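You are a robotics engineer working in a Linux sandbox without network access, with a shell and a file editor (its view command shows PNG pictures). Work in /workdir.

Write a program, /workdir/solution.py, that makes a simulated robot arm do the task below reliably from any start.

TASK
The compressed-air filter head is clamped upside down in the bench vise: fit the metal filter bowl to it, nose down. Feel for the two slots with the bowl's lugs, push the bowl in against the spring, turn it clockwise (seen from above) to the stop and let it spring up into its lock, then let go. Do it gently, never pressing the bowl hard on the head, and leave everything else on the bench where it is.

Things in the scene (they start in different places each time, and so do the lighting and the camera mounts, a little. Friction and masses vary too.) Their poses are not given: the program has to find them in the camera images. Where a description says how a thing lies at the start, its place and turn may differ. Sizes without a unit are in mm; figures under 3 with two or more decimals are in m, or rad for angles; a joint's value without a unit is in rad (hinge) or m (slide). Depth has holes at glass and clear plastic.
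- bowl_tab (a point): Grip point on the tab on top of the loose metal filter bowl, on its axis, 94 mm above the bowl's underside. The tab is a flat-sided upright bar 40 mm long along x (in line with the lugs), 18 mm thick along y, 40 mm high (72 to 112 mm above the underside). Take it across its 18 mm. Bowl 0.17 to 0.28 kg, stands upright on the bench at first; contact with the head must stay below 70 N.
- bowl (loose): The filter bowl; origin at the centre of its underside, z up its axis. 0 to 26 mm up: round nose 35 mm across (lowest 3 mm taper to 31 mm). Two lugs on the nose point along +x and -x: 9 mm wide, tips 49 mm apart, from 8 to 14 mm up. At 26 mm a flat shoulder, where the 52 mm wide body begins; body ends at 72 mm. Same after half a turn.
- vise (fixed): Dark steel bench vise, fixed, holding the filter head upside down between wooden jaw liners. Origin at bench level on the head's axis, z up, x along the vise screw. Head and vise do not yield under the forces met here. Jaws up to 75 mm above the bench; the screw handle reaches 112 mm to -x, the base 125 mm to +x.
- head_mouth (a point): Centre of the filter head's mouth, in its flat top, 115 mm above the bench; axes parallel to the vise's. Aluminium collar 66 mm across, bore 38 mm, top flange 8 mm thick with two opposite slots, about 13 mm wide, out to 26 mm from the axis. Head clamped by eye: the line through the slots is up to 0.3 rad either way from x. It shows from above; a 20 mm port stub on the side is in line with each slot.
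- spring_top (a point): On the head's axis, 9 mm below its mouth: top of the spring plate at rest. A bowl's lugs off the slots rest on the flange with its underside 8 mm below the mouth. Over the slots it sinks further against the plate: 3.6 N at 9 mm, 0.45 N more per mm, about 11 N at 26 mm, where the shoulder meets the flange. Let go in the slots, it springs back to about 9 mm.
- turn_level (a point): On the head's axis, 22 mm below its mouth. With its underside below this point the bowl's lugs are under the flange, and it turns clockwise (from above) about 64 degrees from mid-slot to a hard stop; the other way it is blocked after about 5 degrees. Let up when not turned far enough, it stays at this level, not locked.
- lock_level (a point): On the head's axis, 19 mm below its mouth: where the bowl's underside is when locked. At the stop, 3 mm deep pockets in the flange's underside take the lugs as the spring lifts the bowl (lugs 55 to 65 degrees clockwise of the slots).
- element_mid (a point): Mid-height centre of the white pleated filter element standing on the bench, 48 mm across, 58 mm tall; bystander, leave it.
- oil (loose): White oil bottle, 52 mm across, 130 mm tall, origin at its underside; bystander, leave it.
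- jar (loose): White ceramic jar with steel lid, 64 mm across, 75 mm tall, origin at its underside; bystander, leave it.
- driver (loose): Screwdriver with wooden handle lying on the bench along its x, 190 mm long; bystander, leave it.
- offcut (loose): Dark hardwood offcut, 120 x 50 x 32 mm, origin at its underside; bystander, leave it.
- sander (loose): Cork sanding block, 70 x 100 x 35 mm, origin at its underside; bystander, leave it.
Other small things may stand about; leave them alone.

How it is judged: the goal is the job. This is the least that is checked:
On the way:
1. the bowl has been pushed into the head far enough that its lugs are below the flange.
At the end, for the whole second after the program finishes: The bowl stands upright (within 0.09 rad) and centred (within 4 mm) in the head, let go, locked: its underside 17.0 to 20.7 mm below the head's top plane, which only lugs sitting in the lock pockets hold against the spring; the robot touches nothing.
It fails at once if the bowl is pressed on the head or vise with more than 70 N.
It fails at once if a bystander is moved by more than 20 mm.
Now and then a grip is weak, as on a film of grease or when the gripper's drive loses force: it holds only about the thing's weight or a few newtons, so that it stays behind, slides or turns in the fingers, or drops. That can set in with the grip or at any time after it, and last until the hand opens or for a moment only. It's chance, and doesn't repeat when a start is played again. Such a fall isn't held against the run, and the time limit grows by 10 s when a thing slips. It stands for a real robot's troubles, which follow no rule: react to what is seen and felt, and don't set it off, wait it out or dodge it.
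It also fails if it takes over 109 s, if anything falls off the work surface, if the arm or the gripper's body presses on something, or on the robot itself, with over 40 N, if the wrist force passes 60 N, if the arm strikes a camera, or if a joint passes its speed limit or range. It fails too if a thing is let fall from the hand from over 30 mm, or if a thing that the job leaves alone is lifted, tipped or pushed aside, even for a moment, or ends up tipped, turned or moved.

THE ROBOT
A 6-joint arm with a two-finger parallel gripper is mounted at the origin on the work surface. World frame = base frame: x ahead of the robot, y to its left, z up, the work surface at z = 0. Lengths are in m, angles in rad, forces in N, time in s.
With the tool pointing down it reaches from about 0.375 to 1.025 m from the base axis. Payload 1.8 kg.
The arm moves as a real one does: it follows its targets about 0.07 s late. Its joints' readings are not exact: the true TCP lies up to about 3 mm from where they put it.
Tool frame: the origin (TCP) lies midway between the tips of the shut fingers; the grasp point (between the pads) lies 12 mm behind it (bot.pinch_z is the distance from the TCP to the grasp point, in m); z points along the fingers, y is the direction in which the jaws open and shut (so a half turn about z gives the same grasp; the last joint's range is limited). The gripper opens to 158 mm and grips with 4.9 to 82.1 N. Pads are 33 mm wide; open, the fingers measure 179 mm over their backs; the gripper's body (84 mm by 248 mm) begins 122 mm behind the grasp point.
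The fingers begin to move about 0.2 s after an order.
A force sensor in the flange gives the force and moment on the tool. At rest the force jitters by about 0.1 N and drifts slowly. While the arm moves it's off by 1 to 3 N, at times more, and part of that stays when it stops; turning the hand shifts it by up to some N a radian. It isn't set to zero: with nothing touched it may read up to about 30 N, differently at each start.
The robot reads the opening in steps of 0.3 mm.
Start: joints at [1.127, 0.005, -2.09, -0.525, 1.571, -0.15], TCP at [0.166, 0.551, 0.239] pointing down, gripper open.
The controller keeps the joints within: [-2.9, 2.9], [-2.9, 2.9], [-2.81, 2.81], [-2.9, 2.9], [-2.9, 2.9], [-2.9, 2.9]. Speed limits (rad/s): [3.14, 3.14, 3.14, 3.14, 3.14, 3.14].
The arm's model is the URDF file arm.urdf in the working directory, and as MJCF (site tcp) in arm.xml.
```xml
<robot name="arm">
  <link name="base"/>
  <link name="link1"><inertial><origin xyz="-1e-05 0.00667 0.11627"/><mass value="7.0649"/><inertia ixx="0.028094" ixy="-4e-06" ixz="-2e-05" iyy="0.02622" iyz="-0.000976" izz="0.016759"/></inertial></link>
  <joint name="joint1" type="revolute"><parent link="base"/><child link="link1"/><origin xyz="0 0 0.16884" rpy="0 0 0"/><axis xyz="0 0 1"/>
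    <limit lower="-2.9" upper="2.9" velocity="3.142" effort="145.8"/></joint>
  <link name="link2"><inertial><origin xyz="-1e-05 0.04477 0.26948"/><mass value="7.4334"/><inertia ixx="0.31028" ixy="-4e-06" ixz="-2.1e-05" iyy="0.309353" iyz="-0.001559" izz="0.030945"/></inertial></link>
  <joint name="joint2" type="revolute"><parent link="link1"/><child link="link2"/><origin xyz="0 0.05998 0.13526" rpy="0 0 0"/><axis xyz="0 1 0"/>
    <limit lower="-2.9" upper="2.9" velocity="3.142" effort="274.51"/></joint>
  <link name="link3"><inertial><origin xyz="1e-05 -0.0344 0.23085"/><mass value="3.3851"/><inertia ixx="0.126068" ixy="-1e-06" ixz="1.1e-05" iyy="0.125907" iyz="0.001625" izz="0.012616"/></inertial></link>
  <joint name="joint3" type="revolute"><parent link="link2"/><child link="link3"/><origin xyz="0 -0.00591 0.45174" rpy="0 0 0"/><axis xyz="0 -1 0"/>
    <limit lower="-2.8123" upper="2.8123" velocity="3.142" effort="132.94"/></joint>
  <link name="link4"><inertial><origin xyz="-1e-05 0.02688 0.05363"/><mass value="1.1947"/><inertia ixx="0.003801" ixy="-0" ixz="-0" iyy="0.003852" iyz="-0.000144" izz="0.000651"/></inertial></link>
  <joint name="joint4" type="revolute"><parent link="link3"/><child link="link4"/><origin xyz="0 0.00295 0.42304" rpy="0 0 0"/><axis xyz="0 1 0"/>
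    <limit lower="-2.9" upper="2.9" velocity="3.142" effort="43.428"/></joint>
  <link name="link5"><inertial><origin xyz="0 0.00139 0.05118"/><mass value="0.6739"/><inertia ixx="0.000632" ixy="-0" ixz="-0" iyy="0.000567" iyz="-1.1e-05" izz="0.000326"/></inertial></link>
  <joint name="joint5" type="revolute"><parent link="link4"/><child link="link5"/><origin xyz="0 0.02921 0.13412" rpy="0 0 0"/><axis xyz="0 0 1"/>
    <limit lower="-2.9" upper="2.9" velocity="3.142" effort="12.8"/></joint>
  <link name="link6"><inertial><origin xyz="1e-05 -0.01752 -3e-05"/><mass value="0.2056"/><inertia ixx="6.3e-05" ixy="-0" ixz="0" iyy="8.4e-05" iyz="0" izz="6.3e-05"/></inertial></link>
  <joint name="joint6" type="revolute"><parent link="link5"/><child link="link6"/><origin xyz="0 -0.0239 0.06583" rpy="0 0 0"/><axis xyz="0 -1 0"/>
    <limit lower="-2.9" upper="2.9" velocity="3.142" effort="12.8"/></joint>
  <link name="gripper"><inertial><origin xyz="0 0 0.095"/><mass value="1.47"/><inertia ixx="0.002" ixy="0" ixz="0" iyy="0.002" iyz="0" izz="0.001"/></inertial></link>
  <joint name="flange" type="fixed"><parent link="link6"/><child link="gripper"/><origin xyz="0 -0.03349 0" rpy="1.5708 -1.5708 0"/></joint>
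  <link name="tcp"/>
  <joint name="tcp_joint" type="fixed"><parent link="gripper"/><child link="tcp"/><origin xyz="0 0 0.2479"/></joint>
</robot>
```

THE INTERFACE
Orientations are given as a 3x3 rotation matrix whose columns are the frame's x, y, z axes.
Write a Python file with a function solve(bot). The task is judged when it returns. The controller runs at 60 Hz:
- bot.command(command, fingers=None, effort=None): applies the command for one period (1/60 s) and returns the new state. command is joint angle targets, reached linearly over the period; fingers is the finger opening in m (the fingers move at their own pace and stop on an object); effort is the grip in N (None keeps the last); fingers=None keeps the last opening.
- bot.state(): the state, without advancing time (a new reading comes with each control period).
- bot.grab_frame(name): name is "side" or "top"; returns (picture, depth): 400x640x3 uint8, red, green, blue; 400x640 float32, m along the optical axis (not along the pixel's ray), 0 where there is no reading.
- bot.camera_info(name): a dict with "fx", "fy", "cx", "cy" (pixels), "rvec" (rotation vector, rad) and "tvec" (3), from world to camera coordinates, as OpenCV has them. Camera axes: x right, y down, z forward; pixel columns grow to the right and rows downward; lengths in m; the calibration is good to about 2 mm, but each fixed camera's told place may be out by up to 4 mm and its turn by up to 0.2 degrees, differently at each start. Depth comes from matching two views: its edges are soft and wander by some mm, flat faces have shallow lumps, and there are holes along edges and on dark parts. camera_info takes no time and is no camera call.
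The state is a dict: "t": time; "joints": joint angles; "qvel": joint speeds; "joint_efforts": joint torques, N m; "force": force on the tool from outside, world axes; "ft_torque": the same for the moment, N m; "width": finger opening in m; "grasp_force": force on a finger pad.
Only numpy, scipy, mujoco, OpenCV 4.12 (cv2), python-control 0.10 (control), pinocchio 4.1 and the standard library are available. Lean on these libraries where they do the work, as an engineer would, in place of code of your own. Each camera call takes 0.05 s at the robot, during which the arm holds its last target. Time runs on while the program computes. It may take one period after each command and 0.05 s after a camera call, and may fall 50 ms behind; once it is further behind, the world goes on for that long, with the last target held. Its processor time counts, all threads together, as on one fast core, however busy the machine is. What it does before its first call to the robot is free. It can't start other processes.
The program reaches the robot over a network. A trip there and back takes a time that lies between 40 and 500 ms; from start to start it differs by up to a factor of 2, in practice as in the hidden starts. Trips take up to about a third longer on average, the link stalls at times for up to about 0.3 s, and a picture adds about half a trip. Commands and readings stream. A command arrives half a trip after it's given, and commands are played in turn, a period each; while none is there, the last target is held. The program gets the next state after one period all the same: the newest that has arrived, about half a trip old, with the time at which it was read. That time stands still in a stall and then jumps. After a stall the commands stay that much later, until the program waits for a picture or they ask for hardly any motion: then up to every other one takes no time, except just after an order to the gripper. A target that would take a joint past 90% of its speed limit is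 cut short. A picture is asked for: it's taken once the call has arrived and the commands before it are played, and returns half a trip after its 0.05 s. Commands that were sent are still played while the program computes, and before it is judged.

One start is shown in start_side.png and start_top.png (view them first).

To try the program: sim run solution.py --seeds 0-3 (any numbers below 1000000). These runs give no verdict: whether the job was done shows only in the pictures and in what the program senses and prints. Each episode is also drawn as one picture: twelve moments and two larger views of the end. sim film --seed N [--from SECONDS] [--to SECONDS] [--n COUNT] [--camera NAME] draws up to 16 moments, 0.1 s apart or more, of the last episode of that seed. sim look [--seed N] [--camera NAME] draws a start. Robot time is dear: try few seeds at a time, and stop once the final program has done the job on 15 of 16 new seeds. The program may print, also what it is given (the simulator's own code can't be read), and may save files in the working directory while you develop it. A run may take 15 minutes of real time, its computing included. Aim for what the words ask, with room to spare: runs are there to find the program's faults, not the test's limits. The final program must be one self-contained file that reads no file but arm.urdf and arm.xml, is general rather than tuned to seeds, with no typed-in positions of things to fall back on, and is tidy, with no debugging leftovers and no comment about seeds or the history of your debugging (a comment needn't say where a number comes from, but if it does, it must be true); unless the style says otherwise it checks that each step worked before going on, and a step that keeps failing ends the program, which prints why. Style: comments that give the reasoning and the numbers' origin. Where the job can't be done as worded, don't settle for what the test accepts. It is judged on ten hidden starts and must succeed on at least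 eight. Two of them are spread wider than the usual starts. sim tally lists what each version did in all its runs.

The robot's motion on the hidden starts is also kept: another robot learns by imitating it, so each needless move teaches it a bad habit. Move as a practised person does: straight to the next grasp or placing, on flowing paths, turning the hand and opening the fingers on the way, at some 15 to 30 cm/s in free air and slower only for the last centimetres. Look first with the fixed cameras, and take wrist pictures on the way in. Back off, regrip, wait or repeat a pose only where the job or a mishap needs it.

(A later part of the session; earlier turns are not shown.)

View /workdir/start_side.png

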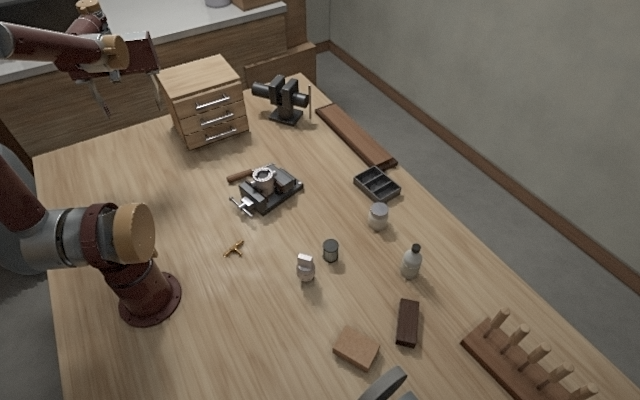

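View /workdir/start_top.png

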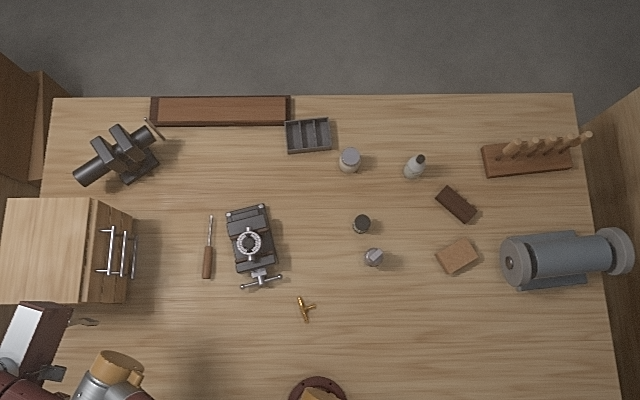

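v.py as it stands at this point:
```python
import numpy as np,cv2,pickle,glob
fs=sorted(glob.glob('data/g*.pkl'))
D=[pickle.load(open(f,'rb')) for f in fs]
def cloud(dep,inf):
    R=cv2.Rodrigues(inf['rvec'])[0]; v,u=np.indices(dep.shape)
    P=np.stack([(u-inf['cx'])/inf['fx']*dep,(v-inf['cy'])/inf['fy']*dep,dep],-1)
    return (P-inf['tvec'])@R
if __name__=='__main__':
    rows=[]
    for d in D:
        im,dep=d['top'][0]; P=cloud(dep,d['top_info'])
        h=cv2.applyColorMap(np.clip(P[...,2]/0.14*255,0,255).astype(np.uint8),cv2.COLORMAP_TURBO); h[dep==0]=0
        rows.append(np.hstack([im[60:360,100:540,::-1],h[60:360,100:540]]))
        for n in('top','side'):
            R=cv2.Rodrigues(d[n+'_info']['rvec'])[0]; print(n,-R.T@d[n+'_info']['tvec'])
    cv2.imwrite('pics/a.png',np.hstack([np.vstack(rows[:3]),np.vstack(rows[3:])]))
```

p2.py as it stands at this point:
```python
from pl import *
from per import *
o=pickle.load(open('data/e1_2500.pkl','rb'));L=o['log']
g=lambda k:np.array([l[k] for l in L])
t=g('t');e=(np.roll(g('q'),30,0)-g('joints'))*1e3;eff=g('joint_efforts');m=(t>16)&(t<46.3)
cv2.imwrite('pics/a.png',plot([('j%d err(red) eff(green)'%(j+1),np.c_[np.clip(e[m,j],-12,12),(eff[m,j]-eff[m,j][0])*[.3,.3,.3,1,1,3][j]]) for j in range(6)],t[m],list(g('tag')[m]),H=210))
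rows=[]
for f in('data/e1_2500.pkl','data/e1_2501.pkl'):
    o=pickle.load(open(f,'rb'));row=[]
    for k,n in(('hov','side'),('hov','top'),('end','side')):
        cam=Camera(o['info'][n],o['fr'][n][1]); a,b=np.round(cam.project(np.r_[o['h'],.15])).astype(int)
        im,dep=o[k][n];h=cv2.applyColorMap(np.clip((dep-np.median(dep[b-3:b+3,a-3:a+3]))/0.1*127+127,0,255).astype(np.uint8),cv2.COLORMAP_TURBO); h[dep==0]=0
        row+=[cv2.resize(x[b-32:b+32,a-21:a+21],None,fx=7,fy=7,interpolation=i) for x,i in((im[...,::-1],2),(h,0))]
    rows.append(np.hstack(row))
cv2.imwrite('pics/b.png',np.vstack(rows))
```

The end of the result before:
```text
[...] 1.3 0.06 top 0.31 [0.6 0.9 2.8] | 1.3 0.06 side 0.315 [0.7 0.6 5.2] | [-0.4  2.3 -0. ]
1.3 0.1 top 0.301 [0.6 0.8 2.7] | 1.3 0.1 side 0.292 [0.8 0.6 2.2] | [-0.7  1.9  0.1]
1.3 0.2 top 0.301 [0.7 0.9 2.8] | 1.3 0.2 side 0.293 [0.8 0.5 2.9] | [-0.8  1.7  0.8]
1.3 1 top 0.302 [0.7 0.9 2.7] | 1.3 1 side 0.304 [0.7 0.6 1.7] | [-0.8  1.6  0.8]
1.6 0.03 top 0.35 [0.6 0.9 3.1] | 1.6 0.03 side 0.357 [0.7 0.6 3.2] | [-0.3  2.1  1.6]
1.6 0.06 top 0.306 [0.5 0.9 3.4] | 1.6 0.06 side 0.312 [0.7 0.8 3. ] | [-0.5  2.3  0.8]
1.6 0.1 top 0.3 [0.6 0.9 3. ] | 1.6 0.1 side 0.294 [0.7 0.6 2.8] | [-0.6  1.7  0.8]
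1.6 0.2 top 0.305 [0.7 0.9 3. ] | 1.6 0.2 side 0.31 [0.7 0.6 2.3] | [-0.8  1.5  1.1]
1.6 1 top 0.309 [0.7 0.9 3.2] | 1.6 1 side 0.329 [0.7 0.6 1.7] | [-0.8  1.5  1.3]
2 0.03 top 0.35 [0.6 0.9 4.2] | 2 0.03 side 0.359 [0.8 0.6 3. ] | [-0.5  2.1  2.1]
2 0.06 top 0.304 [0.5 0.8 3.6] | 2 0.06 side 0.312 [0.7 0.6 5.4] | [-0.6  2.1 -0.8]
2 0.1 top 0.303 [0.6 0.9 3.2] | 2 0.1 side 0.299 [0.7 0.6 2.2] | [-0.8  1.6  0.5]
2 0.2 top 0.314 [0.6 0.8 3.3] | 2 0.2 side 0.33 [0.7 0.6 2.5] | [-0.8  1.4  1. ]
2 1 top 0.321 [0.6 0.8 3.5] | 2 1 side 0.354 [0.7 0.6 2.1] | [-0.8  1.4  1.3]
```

```bash
cd /workdir; cat > solution.py <<'E'
"""Fit the filter bowl to the bayonet head held in the vise.

The fixed cameras find the bowl and the head. One side picture of the held bowl over the
head takes out the camera, arm and grip offsets. Entering, turning and locking go by feel.
"""
import itertools
import os

import cv2
import mujoco
import numpy as np
from scipy import ndimage, optimize, spatial
from scipy.spatial.transform import Rotation

DT = 1 / 60
UP = np.array([0.0, 0.0, 1.0])

# The parts, from the task's description (m, rad). A "depth" is that of the bowl's underside
# below the head's mouth.
NOSE_R, BODY_R, SHOULDER_Z, BODY_TOP, TAB_TOP = 0.0175, 0.026, 0.026, 0.072, 0.112
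TAB_LENGTH, TAB_THICKNESS = 0.040, 0.018
MOUTH_Z, COLLAR_R, BORE_R = 0.115, 0.033, 0.019
LUG_DEPTH, PLATE_DEPTH, LOCK_DEPTH, TURN_DEPTH, SEAT_DEPTH = 0.008, 0.009, 0.019, 0.022, 0.026
STOP_ANGLE = np.radians(64)
CAPTURE = 0.0035        # the 31 mm tip of the nose finds the 38 mm bore from this far off

TIP_Z = 0.078           # fingertips above the underside: pads fully on the tab, 6 mm off the body
OPENING = 0.050         # 16 mm of room on each side of the tab, yet slim between bystanders
CARRY_GRIP = 30.0       # ten times the bowl's weight
TURN_GRIP = 18.0        # 33 mm pads yield at about 0.6 N m, which caps the load on the stop
HOVER = 0.035           # the bowl can slide 34 mm in the fingers and still be held
LEVER = 0.2479 + TIP_Z  # force sensor (flange) to the bowl's underside
LAG = 36                # periods from a command to the reading that shows it (0.6 s, on the safe side)
TRIES = 4


class Failed(Exception):
    """A step did not work."""


class Lost(Failed):
    """The bowl is not in the fingers."""


def rot_z(angle):
    c, s = np.cos(angle), np.sin(angle)
    return np.array([[c, -s, 0], [s, c, 0], [0, 0, 1.0]])


def nearest_half_turn(angle, reference):
    """Bowl, slots and jaws are all the same after half a turn."""
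    return reference + (angle - reference + np.pi / 2) % np.pi - np.pi / 2


def spring_force(depth):
    return 3.6 + 450 * (depth - PLATE_DEPTH) if depth > PLATE_DEPTH else 0.0


def shortened(vector, limit):
    return vector * min(1.0, limit / max(np.linalg.norm(vector), 1e-12))


# ---------------------------------------------------------------------------- seeing

class Camera:
    """A fixed camera. Its told tilt and height are corrected so that the bench lies at z = 0."""

    def __init__(self, bot, name):
        self.bot, self.name = bot, name
        info = bot.camera_info(name)
        self.focal = np.array([info["fx"], info["fy"]])
        self.centre = np.array([info["cx"], info["cy"]])
        self.axes = cv2.Rodrigues(np.asarray(info["rvec"], float))[0].T
        self.place = -self.axes @ np.asarray(info["tvec"], float)
        self.grab()
        p = self.points(stride=3)
        p = p[(abs(p[:, 2]) < 0.02) & (np.hypot(p[:, 0], p[:, 1]) < 0.9)]
        design = np.c_[p[:, :2] - self.place[:2], np.ones(len(p))]
        flat = np.ones(len(p), bool)
        for _ in range(5):
            plane = np.linalg.lstsq(design[flat], p[flat, 2], rcond=None)[0]
            misfit = p[:, 2] - design @ plane
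            flat = abs(misfit) < 2.5 * misfit[flat].std()
        self.axes = Rotation.from_rotvec([-plane[1], plane[0], 0]).as_matrix() @ self.axes
        self.place[2] -= plane[2]

    def grab(self):
        self.picture, self.depth = self.bot.grab_frame(self.name)

    def rays(self, u, v):
        x, y = (u - self.centre[0]) / self.focal[0], (v - self.centre[1]) / self.focal[1]
        return np.stack([x, y, np.ones_like(x)], -1) @ self.axes.T

    def cloud(self, stride=1):
        v, u = np.indices(self.depth.shape)[:, ::stride, ::stride]
        return self.place + self.rays(u, v) * self.depth[v, u, None]

    def points(self, stride=1):
        return self.cloud(stride)[self.depth[::stride, ::stride] > 0]

    def project(self, points):
        local = (points - self.place) @ self.axes
        return local[..., :2] / local[..., 2:] * self.focal + self.centre


# Ray casting in a part's own frame: how far along each ray the solid begins (inf for a miss).

def slab(origin, rays, low, high):
    a, b = (low - origin) / (rays + 1e-12), (high - origin) / (rays + 1e-12)
    return np.minimum(a, b), np.maximum(a, b)


def box(origin, rays, low, high):
    near, far = slab(origin, rays, np.array(low), np.array(high))
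    near, far = near.max(-1), far.min(-1)
    return np.where(near < far, near, np.inf)


def cylinder(origin, rays, radius, low, high):
    a = rays[..., 0] ** 2 + rays[..., 1] ** 2 + 1e-12
    b = rays[..., :2] @ origin[:2]
    root = np.sqrt(np.maximum(b * b - a * (origin[:2] @ origin[:2] - radius ** 2), 0))
    near, far = slab(origin[2], rays[..., 2], low, high)
    near, far = np.maximum(near, (-b - root) / a), np.minimum(far, (-b + root) / a)
    return np.where(near < far, near, np.inf)


def bowl_solid(origin, rays):
    x, y = TAB_LENGTH / 2, TAB_THICKNESS / 2
    return np.minimum.reduce([cylinder(origin, rays, NOSE_R, 0, SHOULDER_Z),
                              cylinder(origin, rays, BODY_R, SHOULDER_Z, BODY_TOP),
                              box(origin, rays, (-x, -y, BODY_TOP), (x, y, TAB_TOP))])


def held_bowl_solid(origin, rays):
    """The bowl with the 33 mm wide fingers on its tab; their thickness is judged from pictures."""
    fingers = box(origin, rays, (-0.0165, -0.019, TIP_Z), (0.0165, 0.019, TAB_TOP))
    return np.minimum(bowl_solid(origin, rays), fingers)


def head_solid(origin, rays):
    """The collar above the jaws, recessed down to the spring plate; origin at the mouth."""
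    hit = cylinder(origin, rays, COLLAR_R, -0.040, 0)
    on_top = origin[:2] - rays[..., :2] * (origin[2] / rays[..., 2:])
    plate = (-PLATE_DEPTH - origin[2]) / rays[..., 2]
    return np.where(np.linalg.norm(on_top, axis=-1) < BORE_R, plate, hit)


def fit_solid(camera, solid, pose_of, guesses, steps, below=np.inf):
    """Fit a solid to the depth picture; returns the parameters and the mean misfit.

    pose_of maps parameters to (place, axes). Depth edges are soft, so the solid is drawn
    over its real surroundings and blurred alike. Points higher than `below` are left out.
    """
    half, blur, tolerance = 24, 1.1, 0.008      # px, px (fitted to pictures), m
    steps = np.asarray(steps)

    def window(params):
        place, axes = pose_of(params)
        middle = place if solid is head_solid else place + axes[:, 2] * TAB_TOP / 2
        u0, v0 = np.round(camera.project(middle)).astype(int) - half
        v, u = np.mgrid[v0:v0 + 2 * half, u0:u0 + 2 * half]
        seen = ndimage.map_coordinates(camera.depth, [v, u], order=0)
        fine_v, fine_u = np.mgrid[:4 * half, :4 * half] / 2 - 0.25
        rays = camera.rays(fine_u + u0, fine_v + v0)

        def cast(p):
            at, turn = pose_of(p)
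            return solid((camera.place - at) @ turn, rays @ turn)

        outline = np.isfinite(cast(params))[::2, ::2]
        near = ndimage.binary_dilation(outline, iterations=3)
        nearest = ndimage.distance_transform_edt(near | (seen == 0), False, False, True)
        behind = np.kron(seen[tuple(nearest)], np.ones((2, 2)))
        used = near & (seen > 0) & (camera.place[2] + camera.rays(u, v)[..., 2] * seen < below)

        def misfit(p):
            drawn = cast(p)
            drawn = cv2.GaussianBlur(np.where(np.isfinite(drawn), drawn, behind), (0, 0), 2 * blur)
            return (cv2.resize(drawn, seen.shape, interpolation=cv2.INTER_AREA) - seen)[used]

        return misfit

    def cost(params):
        misfit = window(params)(params)
        return np.mean(np.log1p((misfit / tolerance) ** 2)) if len(misfit) > 80 else np.inf

    best = min((np.array(g, float) for g in guesses), key=cost)
    for _ in range(2):
        if not np.isfinite(cost(best)):
            break
        misfit = window(best)

        def slope(p):
            return np.stack([(misfit(p + e) - misfit(p - e)) / (2 * e.sum()) for e in np.diag(steps)], 1)

        best = optimize.least_squares(misfit, best, slope, loss="cauchy", f_scale=tolerance,
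                                      x_scale=steps, max_nfev=5).x
    return best, cost(best)


def tall_spots(camera):
    """Small things within reach that top out near 112 or 115 mm, as the tab and the head do."""
    cloud, valid = camera.cloud(), camera.depth > 0
    labels, _ = ndimage.label(ndimage.binary_closing(valid & (cloud[..., 2] > 0.09)))
    spots = []
    for index, area in enumerate(ndimage.find_objects(labels), 1):
        p = cloud[area][(labels[area] == index) & valid[area]]
        if len(p) < 25 or np.ptp(p[:, :2], axis=0).max() > 0.16:
            continue
        xy = np.median(p[:, :2], axis=0)
        if 0.3 < np.linalg.norm(xy) < 1.05 and 0.097 < np.percentile(p[:, 2], 90) < 0.130:
            spots.append(xy)
    return spots


def find_head(top, spots):
    """The mouth's centre and the slots' direction, from the bright ring round the dark bore."""
    grey = np.sqrt(cv2.cvtColor(top.picture, cv2.COLOR_RGB2GRAY).astype(np.float32))

    def circles(xy, radii, count):
        angles = np.arange(count) * 2 * np.pi / count
        rim = np.c_[np.cos(angles), np.sin(angles), np.zeros(count)]
        uv = top.project(np.r_[xy, MOUTH_Z] + np.multiply.outer(radii, rim))
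        return ndimage.map_coordinates(grey, [uv[..., 1], uv[..., 0]], order=1)

    def dullness(xy):
        # One pixel (3 mm) to each side of the ring's inner and outer edge.
        radii = [BORE_R - 0.003, BORE_R + 0.003, COLLAR_R - 0.003, COLLAR_R + 0.003]
        return circles(xy, radii, 48).mean(1) @ [1, -1, -1, 1]

    grid = np.arange(-0.012, 0.013, 0.003)
    xy = min((s + offset for s in spots for offset in itertools.product(grid, grid)), key=dullness)
    fit = optimize.minimize(dullness, xy, method="Nelder-Mead", options=dict(
        initial_simplex=xy + [[0, 0], [0.001, 0], [0, 0.001]], xatol=5e-5, fatol=0.01))
    if -fit.fun < 3:
        raise Failed("the head's ring is not to be seen")
    # The slots are two opposite dark notches, each about 30 degrees wide, in the ring's inner half.
    shade = circles(fit.x, [0.021, 0.0225, 0.024], 360).mean(0).reshape(2, 180).mean(0)
    return fit.x, np.radians(np.argmin(ndimage.uniform_filter1d(shade, 29, mode="wrap")))


def fit_standing(camera, xy, yaws=np.arange(6) * np.pi / 6, z=0.0):
    return fit_solid(camera, bowl_solid, lambda p: (np.r_[p[:2], z], rot_z(p[2])),
                     [[*xy, yaw] for yaw in yaws], [0.001, 0.001, 0.06])


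# ---------------------------------------------------------------------------- moving

class Arm:
    """Streams poses (x, y, z, yaw of the downward tool) and keeps the readings."""

    def __init__(self, bot):
        self.bot = bot
        self.model = mujoco.MjModel.from_xml_path("arm.xml")
        self.data = mujoco.MjData(self.model)
        self.state = bot.state()
        self.joints = np.array(self.state["joints"])
        place, axes = self.forward(self.joints)
        self.target = np.r_[place, np.arctan2(axes[1, 0], axes[0, 0])]
        self.pose = self.target.copy()
        self.sent, self.wrenches, self.stale = [self.target] * LAG, [], 0

    def forward(self, joints):
        self.data.qpos[:] = joints
        mujoco.mj_kinematics(self.model, self.data)
        site = self.data.site("tcp")
        return site.xpos.copy(), site.xmat.reshape(3, 3).copy()

    def inverse(self, pose, joints):
        wanted = rot_z(pose[3]) @ np.diag([1.0, -1.0, -1.0])
        jacobian = np.zeros((6, 6))
        for _ in range(20):
            place, axes = self.forward(joints)
            error = np.r_[pose[:3] - place, cv2.Rodrigues(wanted @ axes.T)[0].ravel()]
            if abs(error).max() < 2e-5:
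                return joints
            mujoco.mj_comPos(self.model, self.data)
            mujoco.mj_jacSite(self.model, self.data, jacobian[:3], jacobian[3:], self.data.site("tcp").id)
            joints = joints + shortened(np.linalg.solve(jacobian, error), 0.5)
        raise Failed(f"the pose {pose.round(3)} is out of reach")

    def step(self, pose=None, **gripper):
        if pose is not None:
            self.joints, self.target = self.inverse(pose, self.joints), np.array(pose)
        before, self.state = self.state["t"], self.bot.command(self.joints, **gripper)
        self.stale = self.stale + 1 if self.state["t"] == before else 0
        self.sent.append(self.target)
        self.wrenches.append(np.r_[self.state["force"], self.state["ft_torque"]])
        place, axes = self.forward(self.state["joints"])
        self.pose = np.r_[place, nearest_half_turn(np.arctan2(axes[1, 0], axes[0, 0]), self.pose[3])]

    def wrench(self, periods=4):
        return np.mean(self.wrenches[-periods:], axis=0)

    def wait_for(self, done, seconds, **gripper):
        for _ in range(int(seconds / DT)):
            self.step(**gripper)
            if done():
                return True
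        return False

    def follow(self, path, give_up=None, **gripper):
        """Run along a path. If give_up() comes true, brake on the path and return False."""
        poses = timed(path)
        for index, pose in enumerate(poses):
            self.step(pose, **gripper)
            if give_up and give_up():
                for late in np.cumsum(np.linspace(1, 0, 18)):
                    self.step(np.array([np.interp(index + late, np.arange(len(poses)), c) for c in poses.T]))
                return False
        return True


def line(start, end):
    return np.linspace(start, end, 40)


def timed(path, speed=0.28, acceleration=0.7):
    """One pose per period along a path: rest to rest, slower in bends, without jerks."""
    weights = np.array([1, 1, 1, 0.15])         # a radian of yaw takes as long as 15 cm
    way = np.r_[0, np.cumsum(np.linalg.norm(np.diff(path * weights, axis=0), axis=1))]
    if way[-1] < 1e-5:
        return path[-1:]
    s = np.linspace(0, way[-1], 200)
    path = np.stack([np.interp(s, way, c) for c in path.T], 1)
    bend = np.linalg.norm(np.gradient(np.gradient(path * weights, s, axis=0), s, axis=0), axis=1)
    v = np.minimum(speed, np.sqrt(1.5 * acceleration / (ndimage.uniform_filter1d(bend, 7) + 1e-6)))
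    v[[0, -1]] = 0
    v = np.sqrt((v ** 2 + 2 * acceleration * abs(s[:, None] - s)).min(1))
    t = np.r_[0, np.cumsum(2 * np.diff(s) / (v[1:] + v[:-1]))]
    # Averaging over 0.2 s also cancels the arm's ringing, measured at about 5 Hz.
    ticks = np.arange(-0.1, t[-1] + 0.1 + DT, DT)
    poses = np.stack([np.interp(ticks, t, c) for c in path.T], 1)
    return ndimage.uniform_filter1d(poses, 12, axis=0, mode="nearest")


def arc(start, end, obstacles, hang, rise, drop):
    """The shortest arc (up, over, down) that keeps what hangs below the TCP clear of obstacles.

    rise and drop are the least straight vertical stretches at the two ends.
    """
    radius, margin = 0.055, 0.025               # bowl or open fingers plus 20 mm; headroom
    u = np.linspace(0, 1, 60)[:, None]
    progress = 3 * u ** 2 - 2 * u ** 3
    plan = start + progress * (end - start)
    # Bulge outward where the straight way would pass inside the arm's inner reach (0.375 m).
    middle = (start[:2] + end[:2]) / 2
    inner = min(0.45, np.linalg.norm(start[:2]), np.linalg.norm(end[:2]))
    plan[:, :2] += 4 * progress * (1 - progress) * middle * max(0, inner / np.linalg.norm(middle) - 1)
    near = spatial.KDTree(obstacles[:, :2]).query_ball_point(plan[:, :2], radius)
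    floor = np.array([obstacles[i, 2].max(initial=-1) for i in near]) + hang + margin
    under_way = np.minimum(*(np.linalg.norm(plan[:, :2] - p[:2], axis=1) for p in (start, end))) > 0.003
    bow = min(0.06, np.linalg.norm(end[:2] - start[:2]) / 3)
    options = []
    for more_up, more_down in itertools.product(np.arange(0, 0.2, 0.015), repeat=2):
        z0, z1 = start[2] + rise + more_up, end[2] + drop + more_down
        lift = max(bow, (z1 - z0) * 0.8) if rise + more_up > 0 else 0.0
        path = plan.copy()
        path[:, 2:3] = ((1 - u) ** 3 * z0 + 3 * u * (1 - u) ** 2 * (z0 + lift)
                        + 3 * u ** 2 * (1 - u) * (z1 + max(bow, (z0 - z1) * 0.8)) + u ** 3 * z1)
        if np.all((path[:, 2] >= floor)[under_way]):
            options.append(np.vstack([start, path, end]))
    if not options:
        raise Failed("there is no clear way over the things on the bench")
    return min(options, key=lambda p: np.linalg.norm(np.diff(p[:, :3], axis=0), axis=1).sum())


# ---------------------------------------------------------------------------- the job

class Job:
    def __init__(self, bot):
        self.arm = Arm(bot)
        self.top, self.side = Camera(bot, "top"), Camera(bot, "side")
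        spots = tall_spots(self.top)
        if len(spots) < 2:
            raise Failed("the head and the bowl are not both to be seen")
        from_top, self.slots = find_head(self.top, spots)
        self.head_from_side, _ = fit_solid(
            self.side, head_solid, lambda p: (np.r_[p, MOUTH_Z], np.eye(3)), [from_top], [0.001, 0.001])
        # The cameras' errors are independent; the top one is nearer to the vertical and counts more.
        self.head = 0.65 * from_top + 0.35 * self.head_from_side
        self.bowl = self.find_bowl([s for s in spots if np.linalg.norm(s - from_top) > 0.06])
        self.obstacles = self.bench_things(self.top)
        self.hang = TIP_Z       # the bowl's underside below the TCP
        self.tare = np.zeros(6)

    def find_bowl(self, spots):
        fit, misfit = min((fit_standing(self.top, s) for s in spots), key=lambda r: r[1],
                          default=(None, np.inf))
        if misfit > 1.0:
            raise Failed("no standing bowl is to be seen")
        other, misfit = fit_standing(self.side, fit[:2], [fit[2]])
        return 0.65 * fit + 0.35 * other if misfit < 1.0 else fit

    def bench_things(self, camera):
        """Points seen above the bench, less the robot's own."""
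        p = camera.points(stride=2)
        p = p[(p[:, 2] > 0.015) & (np.hypot(p[:, 0], p[:, 1]) > 0.2)]
        tcp = self.arm.forward(self.arm.state["joints"])[0]
        return p[p[:, 2] < tcp[2] - 0.01]

    def holding(self):
        return self.arm.state["width"] > TAB_THICKNESS - 0.004

    def depth(self, pose=None):
        return MOUTH_Z + self.hang - (self.arm.pose if pose is None else pose)[2]

    def choose_yaws(self):
        """Tool yaws for the tab and the slots: least turning, with the last joint inside its range."""
        arm = self.arm

        def last_joint(xy, yaw):    # with the tool down, joint 6 = joint 1 - yaw + a constant
            swing = np.arctan2(xy[1], xy[0]) - np.arctan2(arm.target[1], arm.target[0])
            return arm.joints[5] + swing - (yaw - arm.target[3])

        options = []
        for half_turns in itertools.product((-1, 0, 1), repeat=2):
            pick = nearest_half_turn(self.bowl[2], arm.target[3]) + half_turns[0] * np.pi
            enter = nearest_half_turn(self.slots, pick) + half_turns[1] * np.pi
            needed = [last_joint(self.bowl, pick), last_joint(self.head, enter + 0.4),
                      last_joint(self.head, enter - STOP_ANGLE - 0.4)]
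            if max(np.abs(needed)) < 2.7:
                options.append((abs(needed[0] - arm.joints[5]) + abs(enter - pick), pick, enter))
        _, pick, self.slots = min(options)
        return pick

    def grip(self):
        """Close on the tab; a grip that feels weak is opened and taken again."""
        arm = self.arm
        for _ in range(TRIES):
            arm.wait_for(lambda: arm.state["width"] < TAB_THICKNESS + 0.001
                         and arm.state["grasp_force"] > 0.7 * CARRY_GRIP or not self.holding(),
                         1.6, fingers=0.0, effort=CARRY_GRIP)
            if not self.holding():
                raise Lost("the fingers closed on nothing")
            if arm.state["width"] < TAB_THICKNESS + 0.002 and arm.state["grasp_force"] > 0.7 * CARRY_GRIP:
                return
            print("the grip is weak or askew: gripping again")
            self.release()
        raise Failed("the tab cannot be gripped")

    def release(self):
        if not self.arm.wait_for(lambda: self.arm.state["width"] > OPENING - 0.015, 2.5, fingers=OPENING):
            raise Failed("the fingers do not open")

    def fetch(self):
        """Take the bowl by its tab and bring it over the head, lugs in line with the slots."""
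        arm = self.arm
        others = self.obstacles[np.linalg.norm(self.obstacles[:, :2] - self.bowl[:2], axis=1) > 0.04]
        tab = np.r_[self.bowl[:2], TIP_Z, self.choose_yaws()]
        arm.follow(arc(arm.target, tab, others, 0.0, 0.0, TAB_TOP - TIP_Z + 0.012), fingers=OPENING)
        self.grip()
        self.hang = TIP_Z
        hover = np.r_[self.head, MOUTH_Z + HOVER + TIP_Z, self.slots]
        if not arm.follow(arc(arm.target, hover, others, TIP_Z, 0.03, 0.0), lambda: not self.holding()):
            raise Lost("the bowl slipped out of the fingers")

    def sight(self):
        """Where the TCP must go to put the nose over the bore, from one picture showing both."""
        arm = self.arm
        arm.wait_for(lambda: False, 0.15)       # the arm trails its targets by 0.07 s
        self.side.grab()
        arm.step()
        if not self.holding():
            raise Lost("the bowl slipped out of the fingers")
        turn, z = rot_z(arm.target[3]), arm.pose[2] - self.hang
        below = arm.pose[2] + 0.015
        fit, misfit = fit_solid(self.side, held_bowl_solid, lambda p: (p, turn),
                                [[*self.head_from_side, z - slid] for slid in np.arange(0, 0.035, 0.006)],
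                                [0.001] * 3, below)
        print("sight", ((fit - np.r_[self.head_from_side, z]) * 1e3).round(1), round(misfit, 2))
        if misfit > 1.2:
            print("the held bowl is not seen well: going by the first pictures")
            return arm.target[:2]
        if z - fit[2] > 0.005:                  # less than this is within the arm's and camera's errors
            print(f"the bowl has slid {1000 * (z - fit[2]):.0f} mm in the fingers")
            self.hang += z - fit[2]
        else:
            fit, _ = fit_solid(self.side, held_bowl_solid, lambda p: (np.r_[p, z], turn),
                               [fit[:2]], [0.001] * 2, below)
        print("sight", ((fit[:2] - self.head_from_side) * 1e3).round(1))
        # The picture has about half the error of the first estimate, so it gets 4/5 of the weight.
        return 0.2 * arm.target[:2] + 0.8 * (arm.pose[:2] + self.head_from_side - fit[:2])

    def load(self):
        """Side force, upward force and twist on the bowl.

        The side force is taken from the moment, which stays far steadier than the force
        reading while the arm moves.
        """
        w = self.arm.wrench() - self.tare
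        return np.array([-w[4], w[3]]) / LEVER, w[2], w[5]

    def comply(self, sink=0.0, turn=0.0, **gripper):
        """One period of sinking and turning at the given speeds while giving way sideways."""
        arm = self.arm
        if not self.holding():
            raise Lost("the bowl slipped out of the fingers")
        if arm.stale > 5:                       # the link has stalled: no moves in contact unseen
            return arm.step(**gripper)
        side = self.load()[0]
        side = side - shortened(side, 0.7)      # below 0.7 N it may be the sensor's drift
        # The hand gives about 1 mm per 2 N. Moves still on their way are counted as made,
        # which keeps the loop steady in spite of the delay.
        owed = side / 2000 - (arm.target[:2] - arm.sent[-LAG][:2])
        shift = shortened(owed / 0.2, 0.008) if owed @ side > 0 else np.zeros(2)
        arm.step(arm.target + np.r_[shift, -sink, turn] * DT, **gripper)

    def excess(self):
        """Upward force beyond what the spring accounts for."""
        return self.load()[1] - spring_force(min(self.depth() + 0.002, SEAT_DEPTH))

    def press(self):
        """Sink until something hard is met; returns the depth."""
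        blocked, since = 0, self.depth()
        for _ in range(int(15 / DT)):
            # Slow wherever rim, lugs or shoulder may touch: the hand is about 6 N/mm stiff and
            # the reading comes 0.5 s late, so 5 mm/s overshoots by 15 N at most.
            free = self.depth() > LUG_DEPTH + 0.003 and self.depth(self.arm.target) < SEAT_DEPTH - 0.004
            excess = self.excess()
            self.comply(sink=(0.014 if free else 0.005) * np.clip((6 - excess) / 3, -0.6, 1))
            if self.depth() > since + 0.0005:
                blocked, since = 0, self.depth()
            blocked += excess > 3.5 and self.arm.stale <= 5
            seated = self.depth() > SEAT_DEPTH - 0.004
            if blocked > (4 if seated else 1.2 / DT):
                return self.depth()
            if self.depth() > SEAT_DEPTH + self.hang - BODY_TOP + 0.005:
                raise Lost("the hand meets nothing where the bowl should be seated")
        raise Failed("the bowl does not sink")

    def enter(self, xy):
        """Bring the nose into the bore, the lugs through the slots and the shoulder on the flange."""
        arm = self.arm
        cells = xy + np.array(list(itertools.product(np.arange(-0.012, 0.0121, 0.001), repeat=2)))
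        belief = np.exp(-0.5 * (np.linalg.norm(cells - xy, axis=1) / 0.004) ** 2)
        caught = spatial.distance.cdist(cells, cells) < CAPTURE - 0.0005
        for _ in range(8):
            above = np.r_[xy, MOUTH_Z + self.hang + 0.004, self.slots]
            arm.follow(line(arm.target, above))
            self.tare = arm.wrench(12)
            depth = self.press()
            if depth > LUG_DEPTH - 0.003:
                break
            # On the rim. The nose bears on its side away from the bore, which shows in the
            # part of the moment that the side force does not explain.
            print("the nose is on the rim: moving over")
            w = arm.wrench(30) - self.tare
            bearing = (np.array([-w[4], w[3]]) - LEVER * w[:2]) / w[2]
            offsets = cells - arm.pose[:2]
            apart = np.linalg.norm(offsets, axis=1) + 1e-9
            belief *= np.exp(-1.5 * offsets @ shortened(bearing / 0.015, 1) / apart)
            belief[apart < CAPTURE - 0.0005] *= 0.05
            print("bearing", bearing.round(4), w.round(2))
            xy = cells[np.argmax(caught @ belief)]
            arm.follow(line(arm.target, np.r_[arm.target[:2], above[2:]]))
        else:
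            raise Failed("the nose does not find the bore")
        if depth < SEAT_DEPTH - 0.004:
            self.feel_for_slots()
            if self.press() < SEAT_DEPTH - 0.004:
                raise Failed("the bowl does not go all the way in")

    def feel_for_slots(self):
        """With the lugs resting on the flange, turn to and fro, ever wider, until they drop."""
        print("the lugs are on the flange: feeling for the slots")
        arm, start = self.arm, self.depth()
        for offset in (-0.12, 0.12, -0.35, 0.35):
            goal = self.slots + offset
            while abs(goal - arm.target[3]) > 0.003:
                way = np.sign(goal - arm.target[3])
                self.comply(sink=0.005 * np.clip((7 - self.excess()) / 5, -0.6, 1), turn=0.12 * way)
                if self.depth() > start + 0.002:
                    self.slots = arm.pose[3]
                    arm.follow(line(arm.target, np.r_[arm.target[:3], self.slots]))
                    return
                if self.load()[2] * way < -0.4:
                    break
        raise Failed("the lugs do not find the slots")

    def turn(self):
        """Turn clockwise to the stop, with the shoulder just touching the flange."""
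        arm, rate = self.arm, 0.0
        while True:
            ordered = self.slots - arm.target[3]
            # Brisk up to 10 degrees short of the stop, then slow enough to meet it softly.
            wanted = np.clip(3 * (STOP_ANGLE - np.radians(10) - ordered), 0.11, 0.55)
            rate = min(wanted, rate + 2 * DT)
            self.comply(sink=0.003 * np.clip((2 - self.excess()) / 5, -1, 0.3), turn=-rate, effort=TURN_GRIP)
            turned = self.slots - arm.pose[3]
            if self.load()[2] > 0.3:
                if turned < STOP_ANGLE - np.radians(11):
                    raise Failed(f"the bowl sticks after {np.degrees(turned):.0f} degrees")
                return
            if arm.state["width"] > TAB_THICKNESS + 0.002:
                raise Failed("the tab turns in the fingers")
            if turned > STOP_ANGLE + np.radians(14):
                raise Failed("no stop is felt")

    def let_rise(self):
        """Ease off the stop and follow the spring up until the lugs carry its load."""
        arm, seat = self.arm, self.depth()
        eased = arm.pose[3] + np.radians(2)
        for _ in range(int(6 / DT)):
            quick = seat - self.depth(arm.target) < 0.005
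            self.comply(sink=-0.010 if quick else -0.004, turn=np.clip(5 * (eased - arm.target[3]), 0, 0.3))
            if self.load()[1] < 1.5:
                break
        else:
            raise Failed("the lugs do not catch")
        risen = seat - self.depth()
        print(f"risen {risen * 1000:.1f} seat {seat * 1000:.1f}")

    def run(self):
        arm = self.arm
        self.fetch()
        self.enter(self.sight())
        self.turn()
        self.let_rise()
        self.release()
        arm.follow(line(arm.target, arm.target + [0, 0, 0.06, 0]))


def solve(bot):
    try:
        Job(bot).run()
        print("the bowl is locked in the head")
    except Failed as reason:
        print("stopped:", reason)
E
cat > wrap.py <<'E'

import pickle as _pk, os as _os, sys as _sys
_solve=solve
class _Bot:
    def __init__(s,b): s.b=b; s.fr=[]; s.pinch_z=b.pinch_z; s.info={n:b.camera_info(n) for n in('top','side')}; s.s0=None
    def state(s):
        r=s.b.state(); s.s0=s.s0 or r; return r
    def command(s,*a,**k): return s.b.command(*a,**k)
    def camera_info(s,n): return s.b.camera_info(n)
    def grab_frame(s,n):
        f=s.b.grab_frame(n); s.fr.append((n,f,len(_L),s.b.state())); return f
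_L=[]; _step=Arm.step
def _st(s,pose=None,**k):
    _step(s,pose,**k); p,R=s.forward(s.state['joints'])
    f=_sys._getframe(1)
    while f.f_code.co_name in('follow','wait_for','comply'): f=f.f_back
    _L.append(dict(s.state,cmd=s.target.copy(),q=s.joints.copy(),p=p,R=R,tag=f.f_code.co_name,yaw=s.pose[3]))
Arm.step=_st
_p=print
def print(*a): _p('%.1f'%(_L[-1]['t'] if _L else 0),*a)
#HOOK
def solve(bot):
    b=_Bot(bot)
    try: _solve(b)
    finally:
        n='/workdir/data/r_%d.pkl'%_os.getpid(); _pk.dump(dict(log=_L,fr=b.fr,info=b.info,s0=b.s0),open(n,'wb')); print(n)
E
cat > off.py <<'E'
import pickle,glob,time,numpy as np,solution as S
from v import D
np.set_printoptions(precision=1,suppress=True,linewidth=200)
class B:
    def __init__(s,d): s.d=d
    def state(s): return s.d['s0']
    def camera_info(s,n): return s.d[n+'_info']
    def grab_frame(s,n): return s.d[n][s.k]
for d in D:
  for k in range(2):
    b=B(d);b.k=k;t=time.time();j=S.Job(b);t=time.time()-t
    sp=S.tall_spots(j.top);h=S.find_head(j.top,sp)[0]
    bt=[S.fit_standing(j.top,s) for s in sp]; bs=S.fit_standing(j.side,j.bowl[:2],[j.bowl[2]])
    f=min(bt,key=lambda r:r[1])[0]
    print(round(t,2),[round(float(x[1]),2) for x in bt],round(bs[1],2),'bowl s-t',(bs[0]-f)*[1e3,1e3,57],'head s-t',(j.head_from_side-h)*1e3, j.choose_yaws(),j.slots)
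  o=j.obstacles;others=o[np.linalg.norm(o[:,:2]-j.bowl[:2],axis=1)>.04]
  tab=np.r_[j.bowl[:2],S.TIP_Z,j.choose_yaws()];t=time.time()
  a=S.arc(j.arm.target,tab,others,0,0,.046);c=S.arc(tab,np.r_[j.head,.228,j.slots],others,.078,.03,0)
  print('  ',round(time.time()-t,2),a[[0,1,15,30,45,-2],2]*1e3,len(S.timed(a))/60,c[[0,1,15,30,45,-2],2]*1e3,len(S.timed(c))/60)
P=j.top.points();P=P[(P[:,0]>.4)&(P[:,0]<.6)&(P[:,1]>.55)&(P[:,1]<.8)];print(np.percentile(P[:,2],[50,90,99])*1e3)
E
python3 off.py
```

```text
0.4 [1.82, 2.94, 0.6] 1.49 bowl s-t [ 0.3  4.1 -9. ] head s-t [-1.  -2.4] -0.8078786051319691 -0.17453292519943275
0.38 [1.83, 2.93, 0.64] 1.51 bowl s-t [ 1.3  2.  -6.7] head s-t [-2.4 -2.1] -0.8345836425107827 -0.17453292519943275
   0.02 [237.  252.  271.9 250.3 196.7 124. ] 4.233333333333333 [ 78.  108.  172.5 225.2 248.  228. ] 2.2
0.4 [1.43, 2.2, 0.86] 1.28 bowl s-t [ 3.2 -1.4 -3.7] head s-t [ 2.6 -0.6] 0.8536093349070168 0.20943951023931962
0.35 [1.3, 2.13, 0.82] 1.14 bowl s-t [ 4.6 -0.5  2.8] head s-t [1.7 0.4] 0.7296596226679561 0.20943951023931962
   0.02 [237.  252.  271.9 250.3 196.8 124. ] 4.566666666666666 [ 78.  108.  172.5 225.2 248.  228. ] 3.0833333333333335
0.35 [1.08, 0.71, 2.83] 1.0 bowl s-t [-6.5  3.3 -8.6] head s-t [-4.7 -8.8] -0.4755580973536855 -0.22689280275926293
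0.39 [0.98, 0.88, 2.95] 1.03 bowl s-t [ -4.2   3.  -14.2] head s-t [-3.3 -6.3] -0.44250658333838366 -0.22689280275926293
   0.02 [237.  252.  271.9 250.3 196.8 124. ] 4.133333333333334 [ 78.  138.  188.3 231.4 249.4 228. ] 2.2333333333333334
0.41 [0.7, 1.17, 2.93] 1.83 bowl s-t [-4.8 -1.3 12.9] head s-t [-4.3 -7.3] -0.7384294242110445 -0.1745329251994323
0.42 [0.77, 0.98, 3.0] 1.86 bowl s-t [-5.4 -1.2  1.5] head s-t [-3.2 -8.7] -0.7967256387435051 -0.1745329251994332
   0.02 [237.  252.  271.9 250.3 196.8 124. ] 3.933333333333333 [ 78.  123.  180.4 228.3 248.7 228. ] 1.8666666666666667
0.34 [1.36, 2.84, 0.82] 1.43 bowl s-t [ 2.2 -2.8 -0.1] head s-t [ 0.1 -0.1] 0.5128236514287323 -0.47123889803846897
0.38 [1.37, 2.95, 0.84] 1.47 bowl s-t [ 2.8 -0.6  0.6] head s-t [-1.7 -2.6] 0.43872259372826283 -0.4537856055185254
   0.02 [237.  252.  271.9 250.3 196.8 124. ] 4.083333333333333 [ 78.  108.  172.5 225.2 248.  228. ] 2.683333333333333
0.33 [1.39, 2.91, 0.95] 1.48 bowl s-t [0.6 1.3 0.5] head s-t [-1.2 -3.7] -1.5455564298602775 -0.24434609527920603
0.36 [1.48, 2.86, 0.95] 1.47 bowl s-t [-0.5  0.4 -3.4] head s-t [-0.7 -1. ] -1.4098505347723957 -0.22689280275926293
   0.02 [237.  252.  271.9 250.3 196.8 124. ] 4.266666666666667 [ 78.  108.  172.5 225.2 248.  228. ] 2.05
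[238.3 242.1 244.8]
```

```bash
cd /workdir; python3 - <<'E'
s=open('solution.py').read()
s=s.replace('''        nearest = ndimage.distance_transform_edt(near | (seen == 0), False, False, True)
        behind = np.kron(seen[tuple(nearest)], np.ones((2, 2)))
        used = near & (seen > 0) & (camera.place[2] + camera.rays(u, v)[..., 2] * seen < below)
''','''        # What the solid hides is taken to be as high as the nearest thing beside it.
        height = camera.place[2] + camera.rays(u, v)[..., 2] * seen
        nearest = ndimage.distance_transform_edt(near | (seen == 0), False, False, True)
        behind = (np.kron(height[tuple(nearest)], np.ones((2, 2))) - camera.place[2]) / rays[..., 2]
        used = ndimage.binary_dilation(outline, iterations=2) & (seen > 0) & (height < below)
''').replace("near = ndimage.binary_dilation(outline, iterations=3)","near = ndimage.binary_dilation(outline, np.ones((3, 3)), 3)")
s=s.replace('''        tcp = self.arm.forward(self.arm.state["joints"])[0]
        return p[p[:, 2] < tcp[2] - 0.01]
''','''        tcp = self.arm.forward(self.arm.state["joints"])[0]
        bones = np.vstack([self.arm.data.xpos, tcp])
        spine = np.linspace(bones[:-1], bones[1:], 10).reshape(-1, 3)
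        # The widest part, the gripper's body, reaches 0.13 m from its axis.
        return p[(spatial.KDTree(spine).query(p)[0] > 0.15) | (p[:, 2] < tcp[2] - 0.08)]
''')
s=s.replace('''    return best, cost(best)
''','''    return best, cost(best)
''')
open('solution.py','w').write(s)
t=s.replace("(cv2.resize(drawn, seen.shape, interpolation=cv2.INTER_AREA) - seen)[used]","DBG((cv2.resize(drawn, seen.shape, interpolation=cv2.INTER_AREA) - seen)*used)[used]")+"\nLAST=[0]\ndef DBG(x):\n    LAST[0]=x\n    return x\n"
open('sdbg.py','w').write(t)
E
python3 off.py
cat > off2.py <<'E'
import sdbg as S,numpy as np,cv2,pickle
from v import D
class B:
    def __init__(s,d): s.d=d
    def state(s): return s.d['s0']
    def camera_info(s,n): return s.d[n+'_info']
    def grab_frame(s,n): return s.d[n][s.k]
im=lambda:cv2.resize(cv2.applyColorMap(np.clip(S.LAST[0]/.03*127+127,0,255).astype(np.uint8),cv2.COLORMAP_TURBO),None,fx=4,fy=4,interpolation=0)
rows=[]
for d in D:
  row=[]
  for k in range(2):
    b=B(d);b.k=k;j=S.Job(b)
    for c in(j.top,j.side):
        S.fit_standing(c,j.bowl[:2],[j.bowl[2]]);row.append(im())
        S.fit_solid(c,S.head_solid,lambda p:(np.r_[p,.115],np.eye(3)),[j.head],[.001]*2);row.append(im())
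  rows.append(np.hstack(row))
cv2.imwrite('pics/a.png',np.vstack(rows))
E
python3 off2.py
```

View /workdir/pics/a.png

```text
0.4 [1.69, 2.59, 0.42] 0.28 bowl s-t [-0.1  5.1 -1.4] head s-t [-2. -2.] -0.8684151498578885 -0.17453292519943275
0.38 [1.71, 2.52, 0.26] 0.27 bowl s-t [  0.5   2.6 -12. ] head s-t [-1.5 -2.8] -0.8615593497708565 -0.17453292519943275
   0.02 [237.  237.  232.6 215.3 180.6 124. ] 4.133333333333334 [ 78.  108.  172.5 225.2 248.  228. ] 2.2
0.38 [0.88, 2.17, 0.61] 0.34 bowl s-t [ 1.7 -0.3  3.5] head s-t [ 2.7 -3. ] 0.7348856046152625 0.20943951023931962
0.4 [0.75, 2.17, 0.88] 0.91 bowl s-t [  5.4  -0.8 -20.1] head s-t [ 3.9 -1.4] 1.0673892474623985 0.20943951023931962
   0.02 [237.  237.  232.6 215.3 180.6 124. ] 4.35 [ 78.  123.  180.4 228.3 248.7 228. ] 2.783333333333333
0.37 [0.74, 0.35, 2.36] 1.25 bowl s-t [-5.6  5.1 -8.9] head s-t [-5.1 -7.4] -0.47079561669175174 -0.22689280275926293
0.36 [0.87, 0.46, 2.43] 0.76 bowl s-t [ -3.9   4.3 -11.9] head s-t [-4.3 -7.7] -0.5018150319939725 -0.22689280275926293
   0.02 [237.  237.  232.6 215.3 180.6 124. ] 4.016666666666667 [ 78.  138.  188.3 231.4 249.4 228. ] 2.2333333333333334
0.37 [0.61, 0.78, 2.51] 0.38 bowl s-t [-5.7 -0.8  2.8] head s-t [-3.5 -6.2] -0.6946956835042144 -0.17453292519943275
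0.35 [0.55, 0.9, 2.47] 0.38 bowl s-t [-6.7 -0.8  2. ] head s-t [-2.5 -6.7] -0.766953200308663 -0.17453292519943275
   0.02 [237.  237.  232.6 215.3 180.6 124. ] 3.8 [ 78.  138.  188.3 231.4 249.4 228. ] 1.9
0.39 [0.73, 2.32, 0.69] 0.72 bowl s-t [ 2.6 -0.7 13.7] head s-t [-1.3 -1.7] 0.48573278092944916 -0.47123889803846897
0.37 [0.78, 2.45, 0.6] 0.54 bowl s-t [ 3.2  1.8 10.6] head s-t [-0.9 -2.5] 0.4799499378009271 -0.4537856055185254
   0.02 [237.  237.  232.6 215.3 180.6 124. ] 3.966666666666667 [ 78.  108.  172.5 225.2 248.  228. ] 2.683333333333333
0.4 [0.87, 2.4, 0.66] 0.4 bowl s-t [ 0.3  2.9 -6.3] head s-t [-0.  -1.9] -1.5312284081161378 -0.24434609527920603
0.4 [0.94, 2.38, 0.78] 0.35 bowl s-t [-0.6  2.8  1.7] head s-t [-0.3 -3. ] -1.605161953970038 -0.22689280275926293
   0.02 [237.  237.  232.6 215.3 180.6 124. ] 4.2 [ 78.  108.  172.5 225.2 248.  228. ] 2.1
[238.3 242.1 244.8]
```

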